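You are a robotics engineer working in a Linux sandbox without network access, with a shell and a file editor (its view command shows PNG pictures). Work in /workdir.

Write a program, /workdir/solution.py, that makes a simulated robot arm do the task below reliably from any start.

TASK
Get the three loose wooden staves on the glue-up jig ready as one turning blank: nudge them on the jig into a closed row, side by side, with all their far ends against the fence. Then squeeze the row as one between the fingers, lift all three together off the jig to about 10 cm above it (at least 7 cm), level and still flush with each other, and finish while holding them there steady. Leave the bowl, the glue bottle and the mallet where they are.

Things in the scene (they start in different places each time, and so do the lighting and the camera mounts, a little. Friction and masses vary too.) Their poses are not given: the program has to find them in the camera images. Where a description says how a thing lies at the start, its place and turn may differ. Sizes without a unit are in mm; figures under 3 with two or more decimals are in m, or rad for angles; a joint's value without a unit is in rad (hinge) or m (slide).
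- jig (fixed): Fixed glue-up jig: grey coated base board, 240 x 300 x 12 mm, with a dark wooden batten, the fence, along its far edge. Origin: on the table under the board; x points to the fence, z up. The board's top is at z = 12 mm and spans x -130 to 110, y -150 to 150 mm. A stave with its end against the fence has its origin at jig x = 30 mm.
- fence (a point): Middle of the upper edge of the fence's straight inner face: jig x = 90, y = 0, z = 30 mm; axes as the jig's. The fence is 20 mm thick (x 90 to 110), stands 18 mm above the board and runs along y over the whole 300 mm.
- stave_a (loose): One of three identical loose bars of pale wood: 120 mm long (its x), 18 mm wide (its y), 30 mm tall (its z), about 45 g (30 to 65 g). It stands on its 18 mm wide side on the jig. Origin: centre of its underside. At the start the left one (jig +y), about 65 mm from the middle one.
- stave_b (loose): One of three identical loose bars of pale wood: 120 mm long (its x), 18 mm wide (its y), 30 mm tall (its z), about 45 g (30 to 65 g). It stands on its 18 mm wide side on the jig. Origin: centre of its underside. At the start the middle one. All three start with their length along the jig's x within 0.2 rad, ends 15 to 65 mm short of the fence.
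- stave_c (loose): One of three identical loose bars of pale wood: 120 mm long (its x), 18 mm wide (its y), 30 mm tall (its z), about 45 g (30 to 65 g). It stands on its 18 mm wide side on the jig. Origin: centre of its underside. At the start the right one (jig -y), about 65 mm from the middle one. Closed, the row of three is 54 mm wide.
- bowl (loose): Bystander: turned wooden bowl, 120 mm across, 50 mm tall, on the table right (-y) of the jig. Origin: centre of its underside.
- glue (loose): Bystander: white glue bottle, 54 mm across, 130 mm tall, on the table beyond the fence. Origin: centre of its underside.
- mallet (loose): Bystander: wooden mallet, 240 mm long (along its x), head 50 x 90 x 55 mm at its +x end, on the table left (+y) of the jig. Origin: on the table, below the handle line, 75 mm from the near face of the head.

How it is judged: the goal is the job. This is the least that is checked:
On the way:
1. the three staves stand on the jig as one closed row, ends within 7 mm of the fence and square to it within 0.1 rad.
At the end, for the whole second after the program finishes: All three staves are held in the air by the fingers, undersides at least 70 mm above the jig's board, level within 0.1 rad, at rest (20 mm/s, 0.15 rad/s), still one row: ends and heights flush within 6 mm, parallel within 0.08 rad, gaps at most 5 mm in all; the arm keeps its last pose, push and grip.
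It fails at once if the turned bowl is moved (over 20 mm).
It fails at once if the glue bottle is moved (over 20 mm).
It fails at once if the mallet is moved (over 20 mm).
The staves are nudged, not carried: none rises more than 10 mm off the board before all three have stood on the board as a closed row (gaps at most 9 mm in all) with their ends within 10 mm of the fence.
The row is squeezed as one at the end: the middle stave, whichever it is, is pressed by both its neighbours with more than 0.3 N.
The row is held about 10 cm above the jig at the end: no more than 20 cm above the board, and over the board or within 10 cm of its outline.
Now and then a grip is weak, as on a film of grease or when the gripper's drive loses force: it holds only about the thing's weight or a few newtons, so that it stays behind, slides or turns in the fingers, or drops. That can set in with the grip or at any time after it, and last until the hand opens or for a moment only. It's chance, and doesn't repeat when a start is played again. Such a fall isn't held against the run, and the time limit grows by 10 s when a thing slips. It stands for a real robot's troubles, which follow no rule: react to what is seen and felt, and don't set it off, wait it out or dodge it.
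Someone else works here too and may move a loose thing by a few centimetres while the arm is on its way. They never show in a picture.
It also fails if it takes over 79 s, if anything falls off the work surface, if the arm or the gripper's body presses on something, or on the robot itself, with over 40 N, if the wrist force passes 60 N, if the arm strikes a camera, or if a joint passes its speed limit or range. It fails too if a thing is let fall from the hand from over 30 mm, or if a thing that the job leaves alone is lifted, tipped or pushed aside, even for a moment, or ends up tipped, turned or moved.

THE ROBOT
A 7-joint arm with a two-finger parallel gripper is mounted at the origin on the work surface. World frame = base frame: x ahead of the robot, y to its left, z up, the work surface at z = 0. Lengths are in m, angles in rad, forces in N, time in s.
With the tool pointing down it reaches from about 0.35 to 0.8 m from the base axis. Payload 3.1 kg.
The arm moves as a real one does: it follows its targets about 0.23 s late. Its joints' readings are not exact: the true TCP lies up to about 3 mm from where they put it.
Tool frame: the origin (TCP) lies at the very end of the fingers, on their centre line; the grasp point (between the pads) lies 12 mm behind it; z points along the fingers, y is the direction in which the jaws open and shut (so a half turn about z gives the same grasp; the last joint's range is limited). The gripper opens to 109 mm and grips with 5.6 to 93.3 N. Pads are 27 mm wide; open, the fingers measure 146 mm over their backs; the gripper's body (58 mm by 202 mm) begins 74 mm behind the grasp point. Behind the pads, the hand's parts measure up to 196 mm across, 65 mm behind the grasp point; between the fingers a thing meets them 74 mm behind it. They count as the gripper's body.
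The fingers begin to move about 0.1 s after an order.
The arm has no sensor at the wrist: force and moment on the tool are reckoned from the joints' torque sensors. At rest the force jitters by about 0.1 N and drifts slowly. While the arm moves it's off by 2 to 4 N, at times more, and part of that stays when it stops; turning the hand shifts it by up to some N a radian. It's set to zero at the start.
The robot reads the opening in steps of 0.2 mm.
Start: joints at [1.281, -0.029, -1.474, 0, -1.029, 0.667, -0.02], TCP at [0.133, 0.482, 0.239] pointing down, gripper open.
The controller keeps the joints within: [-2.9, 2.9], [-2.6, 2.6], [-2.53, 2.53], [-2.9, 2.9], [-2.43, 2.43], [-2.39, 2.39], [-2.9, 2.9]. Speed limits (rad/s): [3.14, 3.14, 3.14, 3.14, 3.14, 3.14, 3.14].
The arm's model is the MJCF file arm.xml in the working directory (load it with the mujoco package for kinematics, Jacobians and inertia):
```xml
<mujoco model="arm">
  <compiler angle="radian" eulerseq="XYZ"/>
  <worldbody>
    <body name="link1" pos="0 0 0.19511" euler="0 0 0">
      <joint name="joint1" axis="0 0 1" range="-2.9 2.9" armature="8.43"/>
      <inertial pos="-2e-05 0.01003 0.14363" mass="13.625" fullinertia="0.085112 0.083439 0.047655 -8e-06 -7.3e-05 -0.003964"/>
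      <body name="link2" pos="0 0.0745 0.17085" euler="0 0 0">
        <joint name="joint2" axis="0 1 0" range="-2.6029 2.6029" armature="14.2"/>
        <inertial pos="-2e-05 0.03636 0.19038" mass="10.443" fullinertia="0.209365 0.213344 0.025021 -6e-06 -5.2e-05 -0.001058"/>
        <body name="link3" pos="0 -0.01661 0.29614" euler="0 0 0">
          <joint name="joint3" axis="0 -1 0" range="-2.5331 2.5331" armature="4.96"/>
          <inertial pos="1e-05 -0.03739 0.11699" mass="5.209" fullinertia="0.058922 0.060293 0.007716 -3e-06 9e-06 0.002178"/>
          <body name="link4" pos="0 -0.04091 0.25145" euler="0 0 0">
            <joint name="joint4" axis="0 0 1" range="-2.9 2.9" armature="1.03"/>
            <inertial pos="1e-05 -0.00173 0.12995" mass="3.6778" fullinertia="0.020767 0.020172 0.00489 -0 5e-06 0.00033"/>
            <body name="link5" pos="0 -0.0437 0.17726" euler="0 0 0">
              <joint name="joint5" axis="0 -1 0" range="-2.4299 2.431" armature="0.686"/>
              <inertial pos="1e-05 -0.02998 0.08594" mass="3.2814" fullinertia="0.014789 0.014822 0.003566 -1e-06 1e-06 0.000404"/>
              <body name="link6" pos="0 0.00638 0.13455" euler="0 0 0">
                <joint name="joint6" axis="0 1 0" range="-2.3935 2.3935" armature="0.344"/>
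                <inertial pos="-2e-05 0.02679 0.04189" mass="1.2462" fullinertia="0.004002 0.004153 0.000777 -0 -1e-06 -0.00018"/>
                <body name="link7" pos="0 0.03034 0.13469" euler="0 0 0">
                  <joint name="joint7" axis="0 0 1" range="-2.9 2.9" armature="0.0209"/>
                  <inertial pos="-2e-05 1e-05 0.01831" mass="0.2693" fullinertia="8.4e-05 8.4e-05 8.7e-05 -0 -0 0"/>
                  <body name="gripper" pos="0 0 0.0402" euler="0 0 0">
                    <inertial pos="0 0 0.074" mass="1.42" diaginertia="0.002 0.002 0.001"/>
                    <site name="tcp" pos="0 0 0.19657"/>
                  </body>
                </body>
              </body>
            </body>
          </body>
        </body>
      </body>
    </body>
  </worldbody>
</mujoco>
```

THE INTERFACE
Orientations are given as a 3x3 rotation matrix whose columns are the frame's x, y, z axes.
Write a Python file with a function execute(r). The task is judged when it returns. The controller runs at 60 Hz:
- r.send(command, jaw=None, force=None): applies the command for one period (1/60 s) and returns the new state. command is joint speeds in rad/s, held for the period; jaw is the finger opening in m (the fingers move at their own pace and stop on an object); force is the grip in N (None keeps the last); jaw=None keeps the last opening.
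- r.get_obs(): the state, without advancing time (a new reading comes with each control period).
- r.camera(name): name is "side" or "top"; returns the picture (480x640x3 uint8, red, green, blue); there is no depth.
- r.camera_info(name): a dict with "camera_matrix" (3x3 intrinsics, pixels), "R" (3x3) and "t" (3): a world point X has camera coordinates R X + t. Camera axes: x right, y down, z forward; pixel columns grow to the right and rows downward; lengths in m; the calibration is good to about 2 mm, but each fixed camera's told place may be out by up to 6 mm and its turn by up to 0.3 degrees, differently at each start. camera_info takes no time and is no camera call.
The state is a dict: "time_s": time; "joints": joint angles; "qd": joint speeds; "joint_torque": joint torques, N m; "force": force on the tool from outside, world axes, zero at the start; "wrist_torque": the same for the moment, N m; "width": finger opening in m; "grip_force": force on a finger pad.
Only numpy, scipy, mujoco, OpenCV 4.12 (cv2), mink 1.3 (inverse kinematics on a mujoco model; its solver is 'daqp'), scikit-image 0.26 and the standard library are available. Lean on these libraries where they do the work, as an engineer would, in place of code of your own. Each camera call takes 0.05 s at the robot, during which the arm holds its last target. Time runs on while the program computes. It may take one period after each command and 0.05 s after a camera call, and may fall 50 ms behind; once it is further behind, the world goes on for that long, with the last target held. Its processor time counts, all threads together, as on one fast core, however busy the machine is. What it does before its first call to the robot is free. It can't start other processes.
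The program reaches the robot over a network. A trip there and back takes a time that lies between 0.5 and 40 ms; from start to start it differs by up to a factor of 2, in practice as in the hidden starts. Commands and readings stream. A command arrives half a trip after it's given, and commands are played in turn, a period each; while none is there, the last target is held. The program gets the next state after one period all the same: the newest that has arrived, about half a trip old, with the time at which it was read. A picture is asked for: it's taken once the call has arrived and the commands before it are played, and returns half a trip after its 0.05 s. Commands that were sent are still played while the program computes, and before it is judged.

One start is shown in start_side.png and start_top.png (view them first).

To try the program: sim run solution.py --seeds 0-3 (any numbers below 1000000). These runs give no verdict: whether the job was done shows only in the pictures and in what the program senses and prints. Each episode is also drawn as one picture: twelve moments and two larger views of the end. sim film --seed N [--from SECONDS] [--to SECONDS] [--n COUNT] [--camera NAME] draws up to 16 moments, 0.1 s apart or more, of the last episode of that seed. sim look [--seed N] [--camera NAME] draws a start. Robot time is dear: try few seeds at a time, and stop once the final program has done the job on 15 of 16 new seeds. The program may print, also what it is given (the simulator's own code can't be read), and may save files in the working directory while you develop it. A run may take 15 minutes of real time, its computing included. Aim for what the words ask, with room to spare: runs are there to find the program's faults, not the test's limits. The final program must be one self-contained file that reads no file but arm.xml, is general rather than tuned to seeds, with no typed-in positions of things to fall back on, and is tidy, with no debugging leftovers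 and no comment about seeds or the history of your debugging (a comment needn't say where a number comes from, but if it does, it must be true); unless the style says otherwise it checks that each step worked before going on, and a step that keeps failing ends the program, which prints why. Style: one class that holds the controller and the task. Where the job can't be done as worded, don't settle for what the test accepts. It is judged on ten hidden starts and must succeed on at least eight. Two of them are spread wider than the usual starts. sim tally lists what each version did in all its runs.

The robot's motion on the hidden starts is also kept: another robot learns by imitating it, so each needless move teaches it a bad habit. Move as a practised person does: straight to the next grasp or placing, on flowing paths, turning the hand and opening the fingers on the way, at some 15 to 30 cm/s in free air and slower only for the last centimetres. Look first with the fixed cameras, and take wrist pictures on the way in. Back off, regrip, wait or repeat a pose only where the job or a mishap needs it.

View /workdir/start_side.png

View /workdir/start_top.png

```bash
cd /workdir; ls -la; sim --help; sim run --help; sim look --help; sim film --help; nproc; python -V
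```

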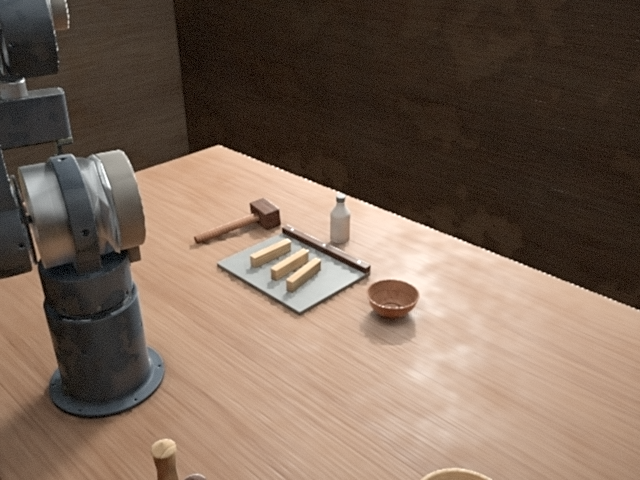

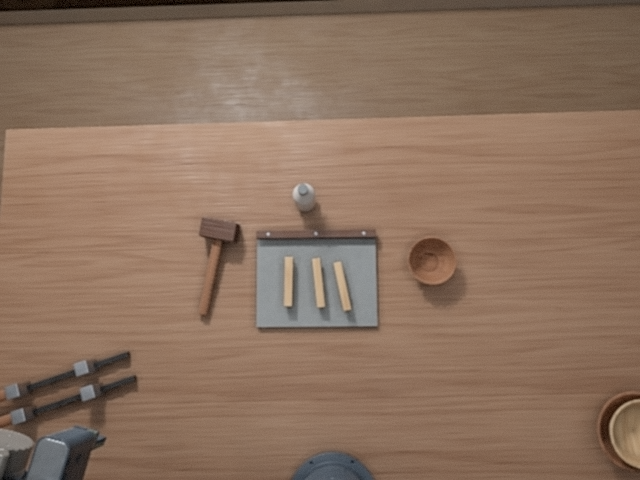

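```text
total 836
drwxr-xr-x  3 agent agent   4096 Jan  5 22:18 .
drwxr-xr-x 23 root  root    4096 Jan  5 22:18 ..
-rw-r--r--  1 agent agent   2431 Jan  1  1970 arm.xml
drwxr-xr-x  2 agent agent   4096 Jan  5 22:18 pics
-rw-r--r--  1 agent agent 464092 Jan  1  1970 start_side.png
-rw-r--r--  1 agent agent 371536 Jan  1  1970 start_top.png
usage: sim [-h] {run,look,film,tally} ...

positional arguments:
  {run,look,film,tally}

options:
  -h, --help            show this help message and exit
usage: sim run [-h] [--seeds SEEDS] [--film] program

positional arguments:
  program

options:
  -h, --help     show this help message and exit
  --seeds SEEDS
  --film
usage: sim look [-h] [--seed SEED] [--camera CAMERA]

options:
  -h, --help       show this help message and exit
  --seed SEED
  --camera CAMERA
usage: sim film [-h] [--seed SEED] [--from START] [--to STOP] [--n N]
                [--camera CAMERA]

options:
  -h, --help       show this help message and exit
  --seed SEED
  --from START
  --to STOP
  --n N
  --camera CAMERA
4
Python 3.13.15
```

```bash
cd /workdir; mkdir -p dev data; cat > dev/grab.py <<'E'
import numpy as np, pickle, time, os
def execute(r):
    d={c:(r.camera(c),r.camera(c),r.camera_info(c)) for c in ("top","side")}
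    d['obs']=r.get_obs()
    n=len(os.listdir('/workdir/data'))
    pickle.dump(d,open(f'/workdir/data/s{n}.pkl','wb'))
    print(n,d['top'][2],d['side'][2],d['obs'])
E
time sim run dev/grab.py --seeds 0-1; ls data pics; sim look --seed 2; sim tally
```

```text
seed 0: ran (1.58 s)
  peaks (forces smoothed over 0.04 s; joint_speed as a share of its limit): {'wrist_N': 0.05, 'joint_speed': 0.0}
  printed:
    0 {'camera_matrix': array([[538.11141456,   0.        , 321.29680516],
           [  0.        , 538.11141456, 245.44814584],
           [  0.        ,   0.        ,   1.        ]]), 'R': array([[ 1.09663380e-02, -9.99939687e-01,  6.01780414e-04],
           [-9.87833762e-01, -1.09269316e-02, -1.55129174e-01],
           [ 1.55126394e-01,  1.10673994e-03, -9.87894011e-01]]), 't': array([-0.01619204,  0.60061929,  1.26120062])} {'camera_matrix': array([[652.10429103,   0.        , 318.46495114],
           [  0.        , 652.10429103, 245.54502129],
           [  0.        ,   0.        ,   1.        ]]), 'R': array([[ 0.68882323, -0.72482453, -0.01232731],
           [-0.36249967, -0.32966891, -0.87172954],
           [ 0.62778703,  0.6049362 , -0.48983226]]), 't': array([-0.42188132,  0.25479065,  1.27350613])} {'time_s': 0.275, 'joints': array([ 1.28099746e+00, -2.17689628e-02, -1.47451630e+00,  1.37448274e-03,
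           -1.03181661e+00,  6.67316008e-01, -2.00015989e-02]), 'qd': array([-4.43595306e-04, -1.29578954e-03, -4.75136860e-04,  2.28401668e-04,
           -1.26297045e-03,  3.52253498e-05, -2.56946414e-04]), 'joint_torque': array([ 3.12617467e-02, -4.92197586e+01,  5.31367957e+01, -2.54676842e+00,
            3.93813006e+00, -1.98239046e-01, -9.89388109e-03]), 'force': array([ 0.00425919, -0.15335843,  0.10427127]), 'wrist_torque': array([-0.03720027,  0.00432102, -0.00864327]), 'grip_force': 0.0, 'width': 0.109436}
seed 1: ran (1.58 s)
  peaks (forces smoothed over 0.04 s; joint_speed as a share of its limit): {'wrist_N': 0.05, 'joint_speed': 0.0}
  printed:
    1 {'camera_matrix': array([[538.11141456,   0.        , 321.29680516],
           [  0.        , 538.11141456, 245.44814584],
           [  0.        ,   0.        ,   1.        ]]), 'R': array([[ 0.01417537, -0.99963155,  0.02314803],
           [-0.98706592, -0.01768686, -0.15933626],
           [ 0.15968696, -0.02058998, -0.98695295]]), 't': array([-0.02656068,  0.60272065,  1.24053887])} {'camera_matrix': array([[652.10429103,   0.        , 318.46495114],
           [  0.        , 652.10429103, 245.54502129],
           [  0.        ,   0.        ,   1.        ]]), 'R': array([[ 0.70484234, -0.70933965, -0.00587593],
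           [-0.34863827, -0.33919018, -0.87372843],
           [ 0.61777717,  0.61788937, -0.48637855]]), 't': array([-0.41872748,  0.25402281,  1.2686584 ])} {'time_s': 0.275, 'joints': array([ 1.28099711e+00, -2.17618491e-02, -1.47451353e+00,  1.35616350e-03,
           -1.03178195e+00,  6.67321465e-01, -1.99892039e-02]), 'qd': array([ 6.31117090e-04,  6.40356972e-04, -1.63371257e-03,  1.45802584e-03,
           -2.23477345e-04,  7.07497872e-05, -1.34611088e-04]), 'joint_torque': array([-3.51140181e-02, -4.92077382e+01,  5.30675917e+01, -2.60474842e+00,
            3.84562861e+00, -1.24155391e-01, -9.35818692e-03]), 'force': array([-0.18193074, -0.03685677, -0.19105278]), 'wrist_torque': array([ 0.00441835, -0.00016749, -0.0076686 ]), 'grip_force': 0.0, 'width': 0.109436}
2 run
data:
s0.pkl
s1.pkl

pics:
picture: /workdir/pics/look_1.png
version 1, dev/grab.py: 2 runs, on seeds 0-1; peak wrist force 0 N, highest fall 0 mm, largest shift of a thing to be left alone 0 mm
The program as it stands hasn't run.

real	0m1.882s
user	0m0.019s
sys	0m0.005s
```

```bash
cd /workdir; sed -i 's/^    print.*/    print(n)/' dev/grab.py; sim run dev/grab.py --seeds 2-11 | tail -3; cat > dev/view.py <<'E'
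import pickle,cv2,numpy as np
T=[];S=[]
for i in range(12):
    d=pickle.load(open(f'data/s{i}.pkl','rb'))
    T.append(d['top'][0][150:400,160:480]);S.append(d['side'][0][140:390,140:460])
for n,L in(('t',T),('s',S)):
    cv2.imwrite(f'pics/all_{n}.png',np.vstack([np.hstack(L[k:k+4]) for k in (0,4,8)])[...,::-1])
d=pickle.load(open(f'data/s0.pkl','rb'))
print(np.abs(d['top'][0].astype(int)-d['top'][1]).mean())
cv2.imwrite('pics/z.png',np.vstack([cv2.resize(d['top'][0][220:340,230:410],None,fx=6,fy=6,interpolation=0),cv2.resize(d['side'][0][210:330,205:385],None,fx=6,fy=6,interpolation=0)])[...,::-1])
E
python dev/view.py
```

View /workdir/pics/all_t.png

View /workdir/pics/all_s.png

View /workdir/pics/z.png

```text
  printed:
    11
10 run
2.6007237413194444
```

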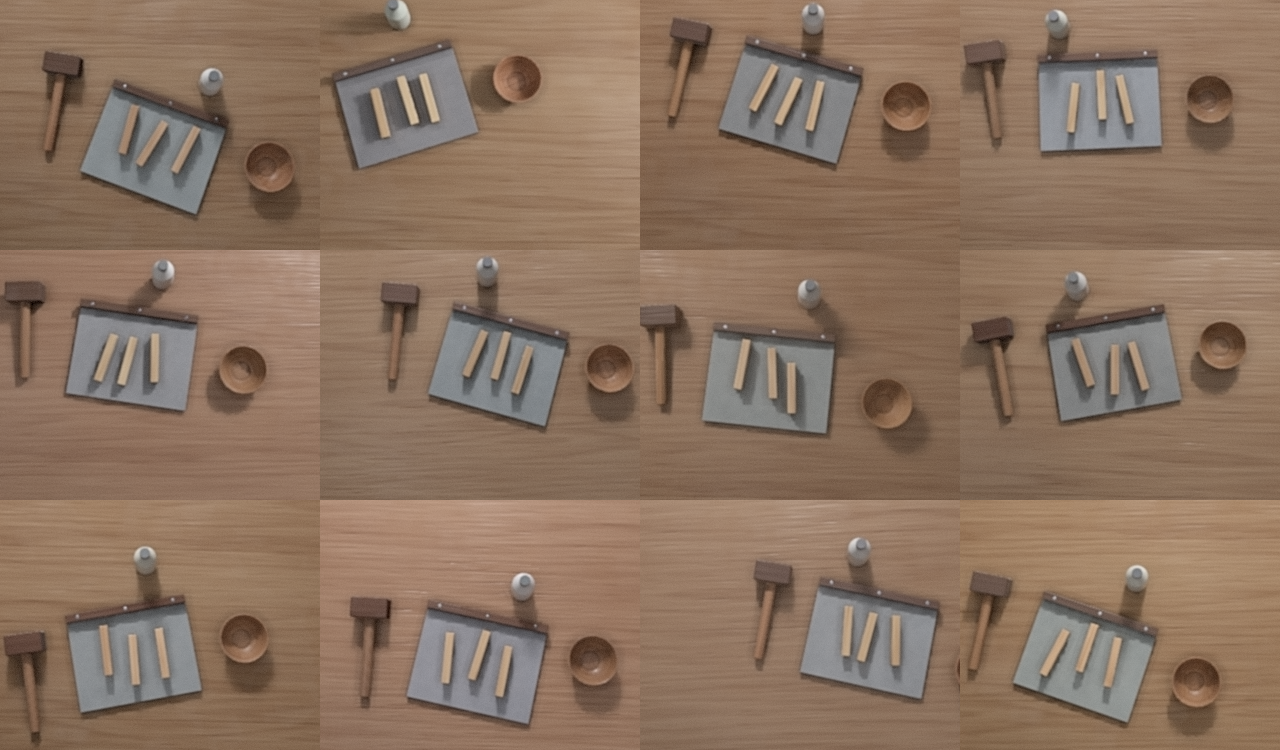

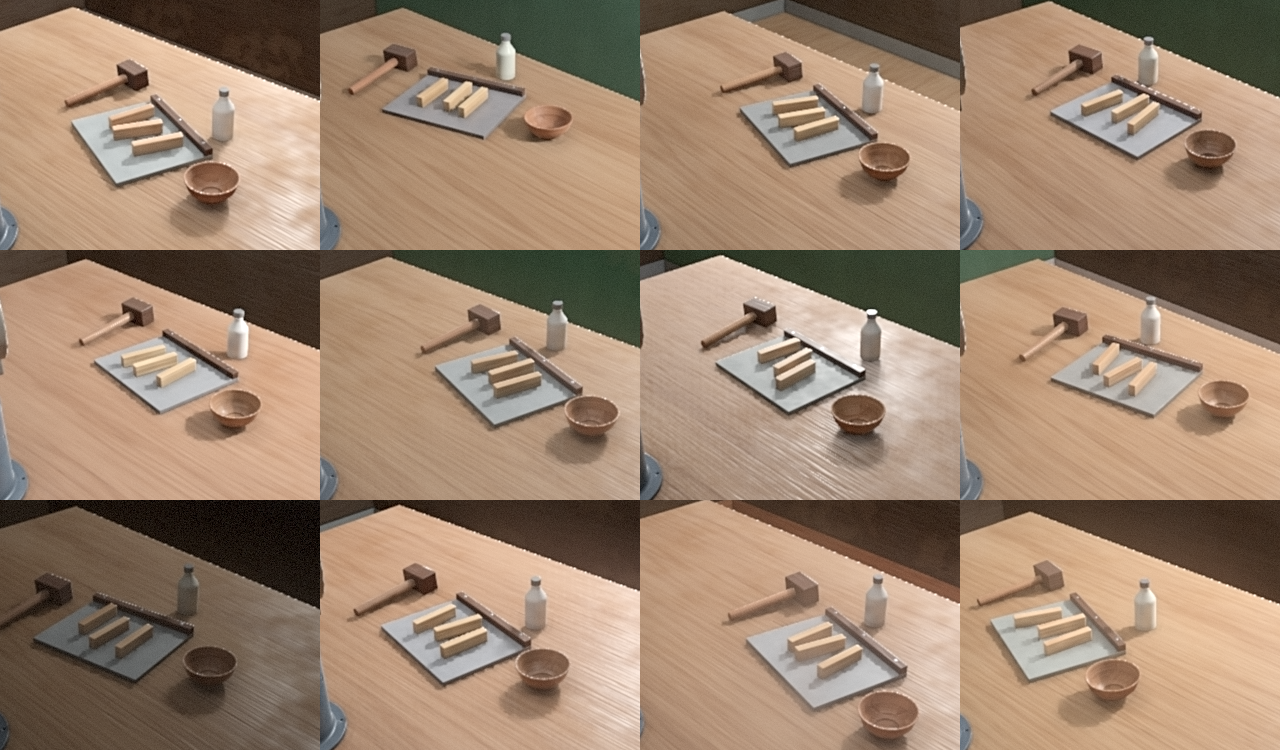

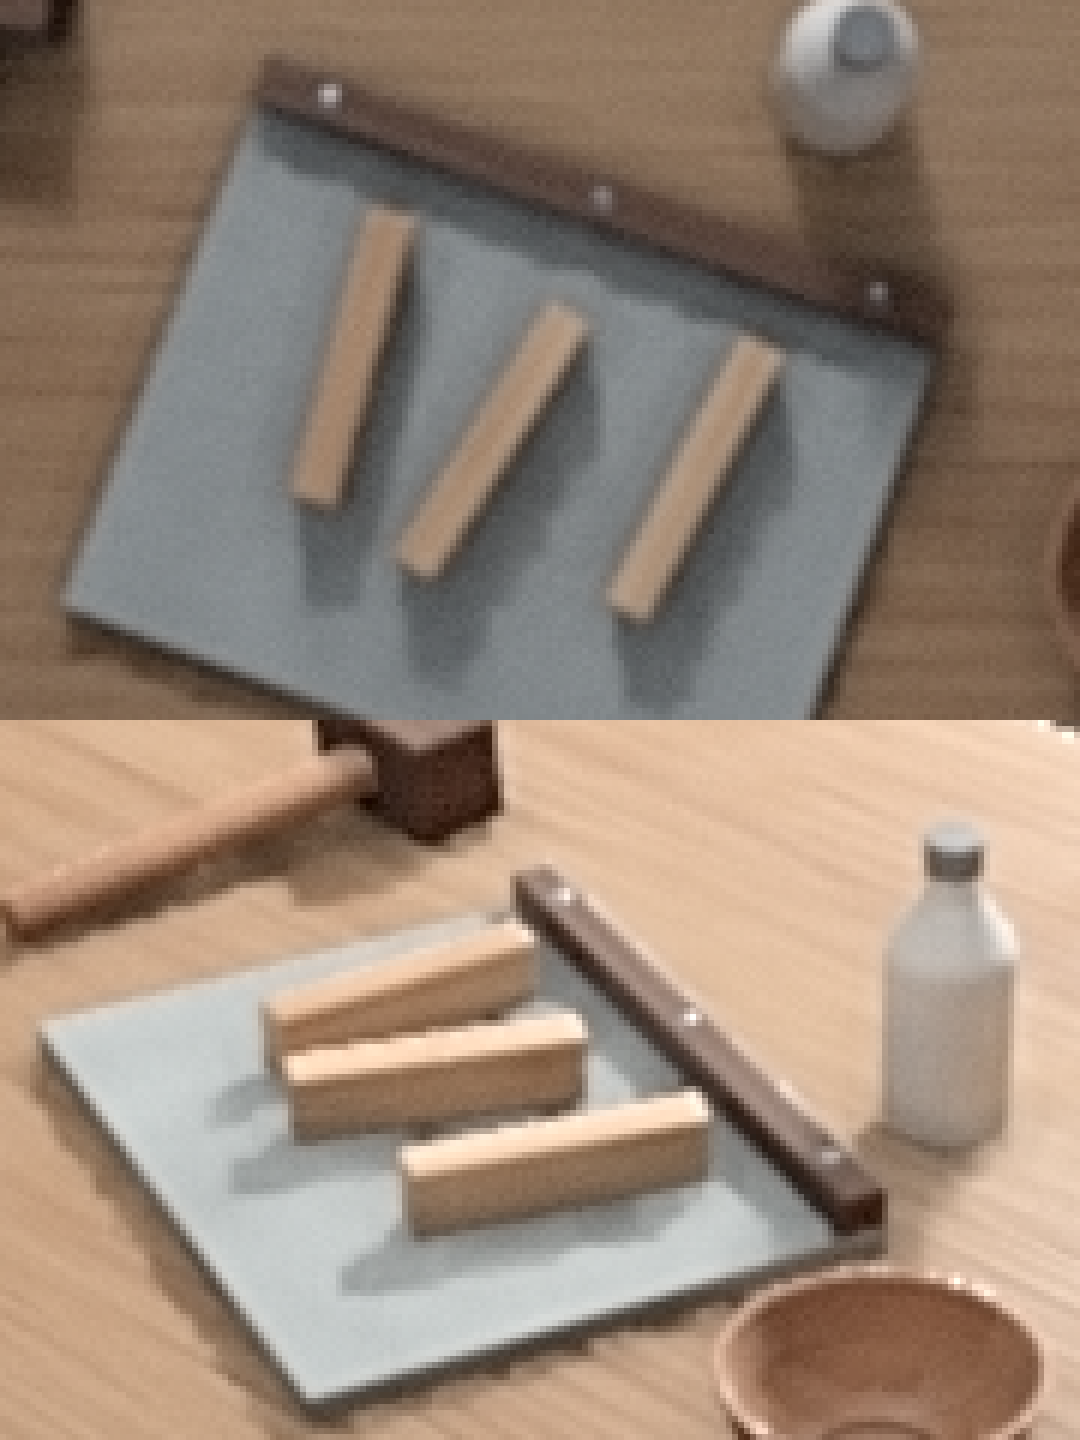

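```bash
cd /workdir; cat > dev/chroma.py <<'E'
import pickle,cv2,numpy as np
T=[];S=[]
for i in range(12):
    d=pickle.load(open(f'data/s{i}.pkl','rb'))
    for L,im in((T,d['top'][0][150:400,160:480]),(S,d['side'][0][140:390,140:460])):
        f=im.astype(np.float32); w=(f[...,0]-f[...,2])/(f[...,0]+f[...,2]+10)
        L.append(np.clip((w+0.1)*500,0,255).astype(np.uint8))
cv2.imwrite('pics/z.png',np.vstack([np.hstack(L[k:k+4]) for L,k in ((T,0),(T,8),(S,0),(S,4),(S,8))]))
import mujoco
m=mujoco.MjModel.from_xml_path('arm.xml');D=mujoco.MjData(m)
for q in([1.281, -0.029, -1.474, 0, -1.029, 0.667, -0.02],d['obs']['joints']):
    D.qpos[:]=q;mujoco.mj_forward(m,D);print(D.site_xpos,D.site_xmat.reshape(3,3).round(3))
print(D.xpos)
E
python dev/chroma.py; sim look --seed 0 --camera foo
```

View /workdir/pics/z.png

```text
[[0.13336843 0.48225317 0.23863952]] [[-0.267 -0.964  0.   ]
 [-0.964  0.267  0.001]
 [-0.001 -0.    -1.   ]]
[[0.13199681 0.47995024 0.23453279]] [[-0.266 -0.964 -0.004]
 [-0.964  0.266 -0.009]
 [ 0.01   0.002 -1.   ]]
[[ 0.          0.          0.        ]
 [ 0.          0.          0.19511   ]
 [-0.07139342  0.0212892   0.36596   ]
 [-0.05731744  0.01036758  0.66202988]
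 [ 0.05324124  0.237965    0.69164274]
 [ 0.14542246  0.39417029  0.71245931]
 [ 0.16264184  0.47479173  0.60593192]
 [ 0.13299678  0.4821855   0.47129012]
 [ 0.132827    0.48180598  0.43109227]]
refused: cameras: side, top
```

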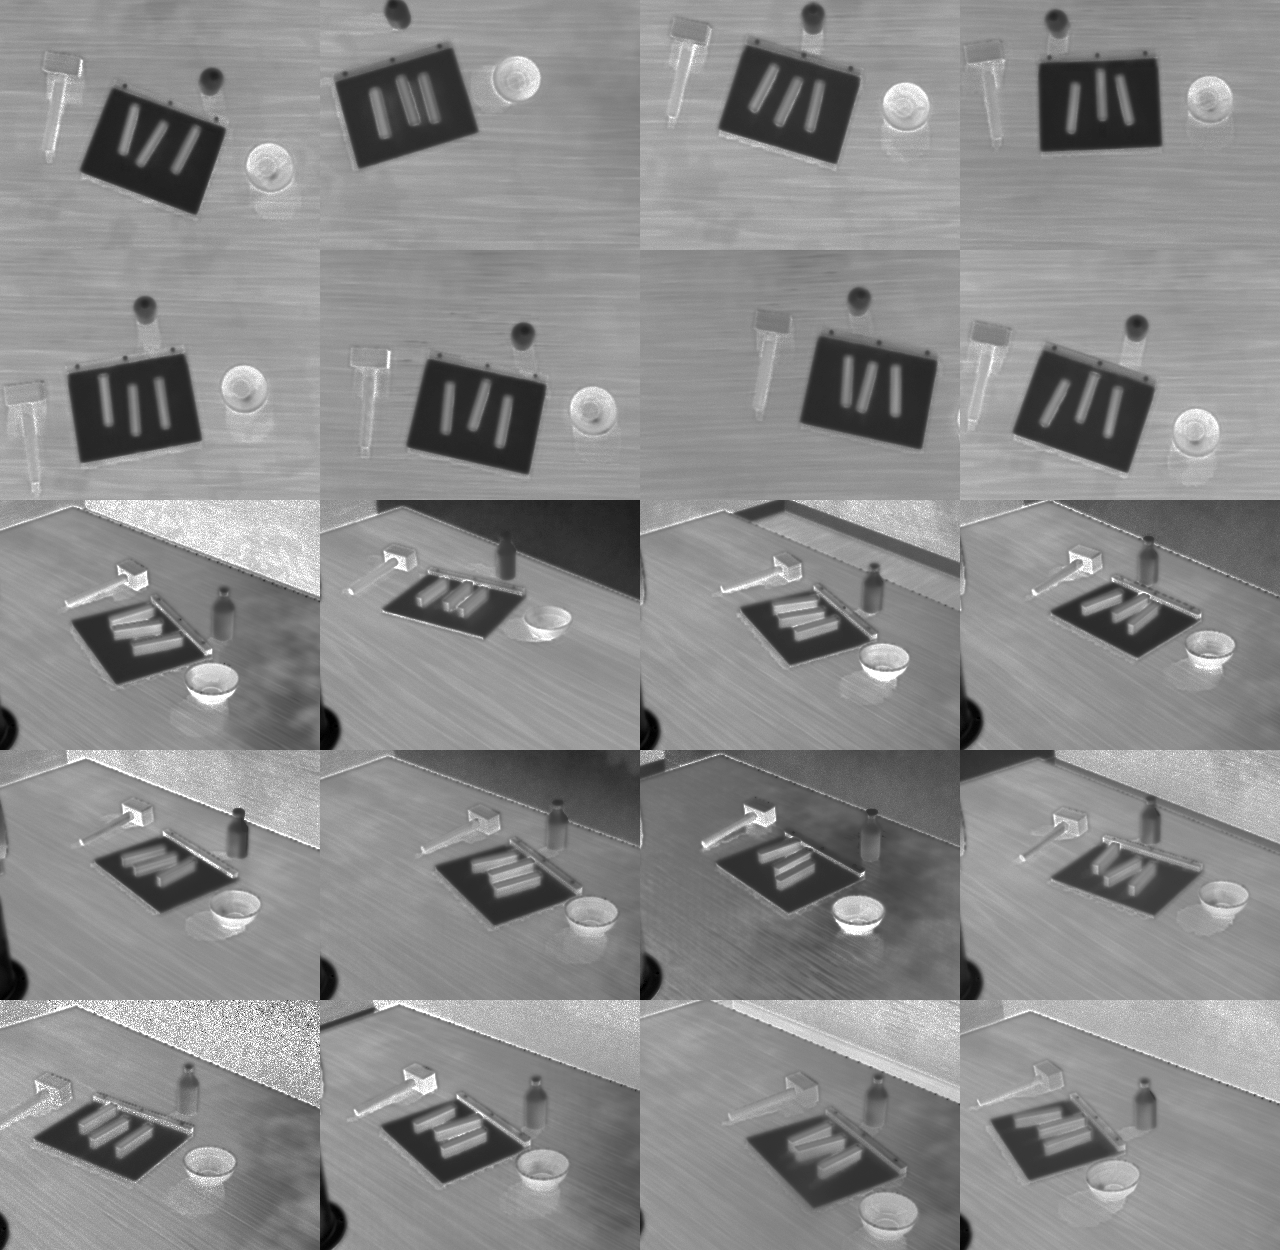

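```bash
cd /workdir; cat > dev/vis.py <<'E'
import itertools
import cv2, numpy as np
from scipy.ndimage import map_coordinates
from scipy.optimize import least_squares
from scipy.special import expit
BOARD_Z=.012; BOARD_NEAR=-.13; FENCE_X=.09; BOARD_SIDE=.15
LENGTH,WIDTH,HEIGHT=.12,.018,.03
CUBE=np.array(list(itertools.product((-.5,.5),(-.5,.5),(0,1))))
def rot(v): return cv2.Rodrigues(np.array(v,float))[0]
def rot_z(a):
    c,s=np.cos(a),np.sin(a); return np.array([[c,-s,0],[s,c,0],[0,0,1]])
def project(P,X):
    h=X@P[:,:3].T+P[:,3]; return h[...,:2]/h[...,2:]
def sample(img,uv):
    m=uv.reshape(-1,uv.shape[-2],2).astype(np.float32)
    return cv2.remap(img,m,None,cv2.INTER_LINEAR,borderMode=cv2.BORDER_REPLICATE).reshape(uv.shape[:-1]+img.shape[2:])
def warmth(im):
    r,b=im[...,0].astype(np.float32),im[...,2].astype(np.float32)
    return (r-b)/(r+b+10)
def grid(xs,ys,z):
    return np.stack(np.meshgrid(xs,ys,[z],indexing='ij'),-1)[:,:,0]
def jig_camera(info,jig,err=np.zeros(6)):
    R=rot(err[3:])@info['R']; c=-info['R'].T@info['t']+err[:3]
    return info['camera_matrix']@R@np.c_[rot_z(jig[2]),np.r_[jig[:2],0]-c]
class V:
    def rough_jig(s,im,info):
        step=.0025
        g=grid(np.arange(.2,1,step),np.arange(-.55,.55,step),BOARD_Z)
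        w=sample(warmth(im),project(jig_camera(info,np.zeros(3)),g))
        grey=(w<np.median(w[::4,::4])-.11).astype(np.uint8)
        best=[]
        for c in cv2.findContours(grey,cv2.RETR_EXTERNAL,cv2.CHAIN_APPROX_SIMPLE)[0]:
            p=cv2.boxPoints(cv2.minAreaRect(c))[:,::-1]*step+g[0,0,:2]
            a,b=sorted((p[1]-p[0],p[2]-p[1]),key=np.linalg.norm)
            best.append((abs(np.linalg.norm(a)-.22)+abs(np.linalg.norm(b)-.3),p.mean(0),a*np.sign(a[0])))
        e,c,a=min(best,key=lambda b:b[0])
        print('rough',e)
        a/=np.linalg.norm(a)
        return np.r_[c+.02*a,np.arctan2(a[1],a[0])]
    def locate_jig(s,ims,infos):
        jig=s.rough_jig(ims['top'],infos['top'])
        C=np.array([[BOARD_NEAR,-BOARD_SIDE,BOARD_Z],[FENCE_X,-BOARD_SIDE,BOARD_Z],[FENCE_X,BOARD_SIDE,BOARD_Z],[BOARD_NEAR,BOARD_SIDE,BOARD_Z]])
        pts=(C[:,None]+np.linspace(.04,.96,64)[:,None]*(np.roll(C,-1,0)-C)[:,None]).reshape(-1,8,3)
        sig=np.tile([.003]*3+[.002]*3,2)
        cams=lambda p:{n:jig_camera(infos[n],p[:3],p[3+6*i:9+6*i]) for i,n in enumerate(ims)}
        p=np.r_[jig,np.zeros(12)]
        for feat,reach in((warmth,10),(lambda im:-im[...,2].astype(np.float32),2.5)):
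            found={}
            off=np.arange(-reach,reach+.01,.125)
            for n,P in cams(p).items():
                uv=project(P,pts); t=uv[:,-1]-uv[:,0]; nrm=np.c_[-t[:,1],t[:,0]]/np.linalg.norm(t,axis=1)[:,None]
                prof=sample(feat(ims[n]),uv[:,:,None]+nrm[:,None,None]*off[:,None]).mean(1)
                k=np.argmax(prof[:,12:]-prof[:,:-12],1)+6
                found[n]=nrm,project(P,pts.mean(1))+nrm*off[k,None]
            def res(p):
                e=np.concatenate([((project(P,pts.mean(1))-found[n][1])*found[n][0]).sum(1) for n,P in cams(p).items()])/.5
                return np.r_[np.sign(e)*np.sqrt(np.log1p(e*e)) if reach<5 else e/(1+e*e)**.25,p[3:]/sig]
            r=least_squares(res,p,x_scale=.003,method='lm',ftol=1e-3);p=r.x
        print('jig',p[:3].round(4),(p[:3]-jig).round(4),(p[3:]/sig).round(1),r.cost.round(1))
        s.jig=p[:3];s.cam=cams(p)
    def corners(s,st):
        return CUBE*[LENGTH,WIDTH,HEIGHT]@rot_z(st[2]).T+[st[0],st[1],BOARD_Z]
    def depth(s,P,X,px):
        h=cv2.convexHull(project(P,X).astype(np.float32),returnPoints=False)[:,0]
        a=project(P,X)[h];t=np.roll(a,-1,0)-a
        n=np.c_[-t[:,1],t[:,0]]/np.linalg.norm(t,axis=1)[:,None]
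        return (n@px.T-(n*a).sum(1)[:,None]).min(0)
    def evidence(s,n,im):
        P=s.cam[n]
        C=grid([BOARD_NEAR,FENCE_X],[-BOARD_SIDE,BOARD_SIDE],BOARD_Z).reshape(-1,3)
        u,v,w,h=cv2.boundingRect(project(P,C).astype(np.float32))
        px=grid(np.arange(u,u+w),np.arange(v,v+h),0).reshape(-1,3)[:,:2]
        px=px[(s.depth(P,C,px)>2)&(px.sum(1)%2==0)]
        w=warmth(im[px[:,1],px[:,0]])
        lo=np.percentile(w,30);hi=np.percentile(w,96)
        return P,px.astype(float),np.clip((w-lo)/(hi-lo),0,1)
    def rough_staves(s,im):
        step=.003
        w=warmth(im); c=[]
        ax=np.arange(-.2,.2,step)
        maps=[]
        for a in np.arange(-.8,.81,.08):
            g=grid(ax,ax,BOARD_Z+.8*HEIGHT)@rot_z(a).T
            on=(g[...,0]>BOARD_NEAR+.005)&(g[...,0]<FENCE_X-.005)&(abs(g[...,1])<BOARD_SIDE-.008)
            m=sample(w,project(s.cam['top'],g)); m=(m-np.median(m[on][::7]))*on
            sc=cv2.blur(m,(5,39))-.5*cv2.blur(m,(9,43))
            k=sc>.5*sc.max()
            c.append(np.c_[g[k][:,:2],np.full(k.sum(),a),sc[k]])
        c=np.vstack(c);out=[]
        for _ in range(3):
            b=c[c[:,3].argmax()];out.append(b[:3])
            d=(c[:,None,:2]-b[:2]+np.linspace(-.05,.05,5)[:,None]*np.c_[np.cos(c[:,2]),np.sin(c[:,2])][:,None])@rot_z(b[2])[:2,:2]
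            c=c[~(abs(d)<[.065,.014]).all(2).any(1)]
        return np.array(sorted(out,key=lambda b:-b[1]))
    def fit(s,ev,st0):
        def res(p):
            st=p.reshape(3,3)
            return np.concatenate([np.minimum(sum(expit(s.depth(P,s.corners(b),px)/.75) for b in st),1)-w for P,px,w in ev])
        r=least_squares(res,st0.ravel(),x_scale=np.tile([.001,.001,.02],3),ftol=1e-3,method='lm')
        print('fit',r.nfev,np.sqrt((r.fun**2).mean()).round(3),(abs(r.fun)>.6).sum())
        return r.x.reshape(3,3)
if __name__=='__main__':
    import pickle,time
    np.set_printoptions(suppress=True,linewidth=170)
    out=[]
    for i in range(12):
        d=pickle.load(open(f'data/s{i}.pkl','rb'));v=V()
        ims={n:d[n][0] for n in('top','side')};t=time.time()
        v.locate_jig(ims,{n:d[n][2] for n in ims});t1=time.time()
        st=v.rough_staves(ims['top']);t2=time.time()
        ev=[v.evidence(n,ims[n]) for n in ims]
        st=v.fit(ev,st);print(t1-t,t2-t1,time.time()-t2,(st*1000).round().ravel())
        for e in ev: print(((v.fit([e],st)-st)*1000).round(1).ravel())
        for n in ims:
            P=v.cam[n];c=project(P,np.array([0,0,0.02])).astype(int)-[90,70]
            im=cv2.resize(ims[n][c[1]:c[1]+140,c[0]:c[0]+180],None,fx=2.5,fy=2.5,interpolation=2)
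            for X in [v.corners(b) for b in st]+[grid([BOARD_NEAR,FENCE_X],[-BOARD_SIDE,BOARD_SIDE],BOARD_Z).reshape(-1,3)]:
                h=cv2.convexHull((((project(P,X)-c+.5)*2.5-.5)*16).astype(np.int32));cv2.polylines(im,[h],True,(255,0,0),1,16,4)
            out.append(im)
    cv2.imwrite('pics/z.png',np.vstack([np.hstack(out[k:k+4]) for k in (0,8,12,16)])[...,::-1])
E
OMP_NUM_THREADS=1 python dev/vis.py
```

View /workdir/pics/z.png

```text
rough 0.02595539802037017
jig [ 0.4861 -0.0014 -0.3387] [-0.0124 -0.0012  0.0053] [-0.7 -0.8 -0.3  0.6 -0.7  0.2  0.7  0.8  0.5 -0.2 -0.4  0.3] 9.3
fit 6 0.129 2
0.034037113189697266 0.023380756378173828 0.03699159622192383 [   5.   71.  101.   -9.    7. -221.    6.  -75. -119.]
fit 4 0.101 0
[ 0.1  0.3 -8.9  0.6  0.2 17.4  0.5 -0.4 -1.8]
fit 6 0.16 1
[ -2.1  -3.7  65.2  -0.6  -0.7 -73.    0.    0.6  11.2]
rough 0.02258762643756712
jig [0.5951 0.1623 0.3147] [-0.0104 -0.0127 -0.0005] [-0.5 -1.8  0.5  0.2 -1.5  0.1  0.5  1.8  0.2  0.   0.8  0.3] 18.0
fit 7 0.16 68
0.03402972221374512 0.02550673484802246 0.04176592826843262 [-18.  66. -56.  -9.  -7.   5. -18. -56. -39.]
fit 3 0.171 63
[-0.4  0.4 -0.6  0.1 -0.   4.7  0.2 -0.  -0.6]
fit 6 0.123 1
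[ -0.6  -1.4  -3.3  -1.1  -1.1 -10.1  -1.4  -1.    6.4]
rough 0.026585710599902668
jig [ 0.5999  0.0374 -0.2868] [-0.0109 -0.0008  0.0027] [-0.3 -0.6  0.3  0.1 -0.6  0.2  0.3  0.6 -1.1  1.8  0.2 -0. ] 10.6
fit 6 0.146 7
0.030869483947753906 0.02585744857788086 0.033495426177978516 [  -5.   69. -165.  -21.    1. -146.  -13.  -62.   74.]
fit 4 0.12 5
[ -0.3  -0.5 -11.    0.2   0.9   0.7   0.2  -0.4 -11.2]
fit 9 0.172 3
[ -0.1  -2.4  -5.   -3.1  -9.5 -98.2   1.3   3.2  12.9]
rough 0.01019269542821341
jig [0.5814 0.0401 0.0568] [-0.0022 -0.0008  0.0047] [-0.2 -0.1  0.   0.1 -0.1  0.1  0.2  0.1 -0.2  0.2  0.1 -0.6] 5.0
fit 5 0.106 0
0.025350570678710938 0.021648168563842773 0.02683854103088379 [ -28.   64. -131.    3.   -6.   10.  -13.  -62.  188.]
fit 4 0.09 0
[ -0.1   0.1  -8.2  -0.4   0.2  -6.8  -0.6  -0.2 -12.9]
fit 4 0.13 0
[-0.  -0.1 23.3  0.7  0.3 25.5  2.   1.5 24.7]
rough 0.003317495949363286
jig [ 0.5848  0.0489 -0.153 ] [-0.004  -0.0032  0.0014] [-0.8 -0.6  1.1  0.5 -0.5  0.1  0.8  0.6 -1.1  1.6 -0.3 -0. ] 11.5
fit 7 0.114 5
0.024487733840942383 0.024417400360107422 0.04039597511291504 [ -30.   64. -197.  -30.   11. -129.  -13.  -55.  125.]
fit 4 0.114 3
[ -0.3   0.4  -3.2   0.2   0.1  -2.3  -0.6  -0.  -12.7]
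fit 5 0.111 0
[-0.9 -2.7 -3.2 -0.2 -0.3  2.8  0.4  0.2 22.5]
rough 0.020010462727051093
jig [ 0.5848 -0.0686 -0.294 ] [-0.0098 -0.0022  0.0034] [-0.5 -0.9  1.7  0.1 -0.8  0.3  0.5  0.9  0.1  0.2 -0.1  0.1] 11.9
fit 6 0.135 2
0.029464006423950195 0.027320384979248047 0.03510332107543945 [  -5.   61. -131.    8.   -1.   24.  -14.  -61.  -41.]
fit 4 0.111 0
[ -0.3   0.2   0.6   0.7  -0.2 -22.    0.1  -0.5   4.2]
fit 16 0.15 1
[  0.2  -1.2  50.5  -5.9 -11.   25.6   3.    5.3  33.9]
rough 0.007209733669493318
jig [ 0.5494  0.0558 -0.0848] [-0.0029 -0.001   0.0007] [-0.5 -0.2  0.2  0.3 -0.2 -0.   0.5  0.2 -1.2  1.7 -0.2 -0. ] 11.2
fit 7 0.175 109
0.025704383850097656 0.025992631912231445 0.04234957695007324 [ 15.  65. -60.  -2.  -9. 160. -33. -56. 155.]
fit 5 0.155 28
[  0.5   0.7  -6.5   0.3   0.8 -14.5   0.2  -1.  -20.9]
fit 7 0.18 47
[ -2.8  -5.7 -21.1 -11.3 -13.8  26.6   3.3   4.8  39.4]
rough 0.0033020649476781794
jig [0.5837 0.0254 0.192 ] [-0.0075 -0.0015 -0.0008] [-1.5 -0.3  0.5  1.1 -0.2  0.1  1.5  0.3  0.2 -0.3 -1.1  0.3] 8.4
fit 5 0.111 0
0.027275800704956055 0.020919322967529297 0.02709484100341797 [  -0.   74.  157.  -31.    0. -182.  -33.  -58.  126.]
fit 3 0.118 0
[-0.5  0.1 -6.7 -0.1  0.  -4.5 -0.1 -0.1 -3.5]
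fit 4 0.095 0
[ 1.3  0.1  9.3  0.2  0.  11.3  0.6  0.3  2.5]
rough 0.008042745526883527
jig [0.4689 0.0588 0.2009] [-0.0016 -0.0036  0.0035] [-0.2 -0.6  0.   0.1 -0.6  0.   0.2  0.6  0.1 -0.2  0.3  0.1] 6.2
fit 5 0.094 0
0.025375843048095703 0.02857828140258789 0.029449462890625 [  8.  64. -46. -28.   0. -88. -24. -70. -20.]
fit 4 0.081 0
[ -0.3  -0.   -5.9  -0.7  -0.4 -10.5  -0.3  -0.7  -9.2]
fit 5 0.106 0
[ 0.5  0.7 20.9  1.7  1.4 16.2  2.   1.6  9. ]
rough 0.0044800548758251735
jig [ 0.4545  0.0111 -0.1889] [-0.0047 -0.0004 -0.0019] [-0.8 -0.1  0.9  0.7 -0.1 -0.   0.8  0.1 -0.7  1.  -0.7  0.2] 7.2
fit 6 0.127 6
0.02727484703063965 0.027287721633911133 0.036806583404541016 [-19.  71. 139.   3.  -3. -73. -22. -67.  39.]
fit 4 0.109 3
[ 0.2  0.4 -7.   0.4  0.2 -8.6  0.3 -0.4 -8. ]
fit 6 0.151 0
[-0.8 -2.  21.8 -0.4 -0.5 49.3  0.6  1.4 46.6]
rough 0.020248128042997443
jig [ 0.5086 -0.1486 -0.2445] [-0.0082  0.0016  0.0005] [-0.1 -0.   1.  -0.1 -0.1  0.1  0.1  0.  -0.9  1.2 -0.3  0.3] 5.7
fit 6 0.112 0
0.027866125106811523 0.024855613708496094 0.038510799407958984 [ -9.  57. 164. -14.   7. -61.  -7. -61. 188.]
fit 4 0.095 0
[  0.4   0.1 -10.2   0.7   0.1  11.1   0.3  -0.6  -6.5]
fit 6 0.13 0
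[ -0.4  -0.7  20.2  -0.9  -0.2 -14.8   0.8   1.6   5.4]
rough 0.021984602569373263
jig [ 0.4407  0.094  -0.3266] [-0.0076  0.001   0.0019] [ 0.2 -0.4  0.7 -0.2 -0.3  0.2 -0.2  0.4 -1.2  1.8  0.1  0.1] 14.4
fit 7 0.104 1
0.02638554573059082 0.026576995849609375 0.038239479064941406 [ -26.   72. -142.   12.    2.    5.   -2.  -69.  108.]
fit 3 0.094 0
[-0.1  0.1  3.7  0.3  0.1 -7.4 -0.3 -0.3  0.7]
fit 5 0.116 0
[ -0.4  -1.3 -57.3  -0.1  -0.   51.9   0.7   1.2  13.9]
```

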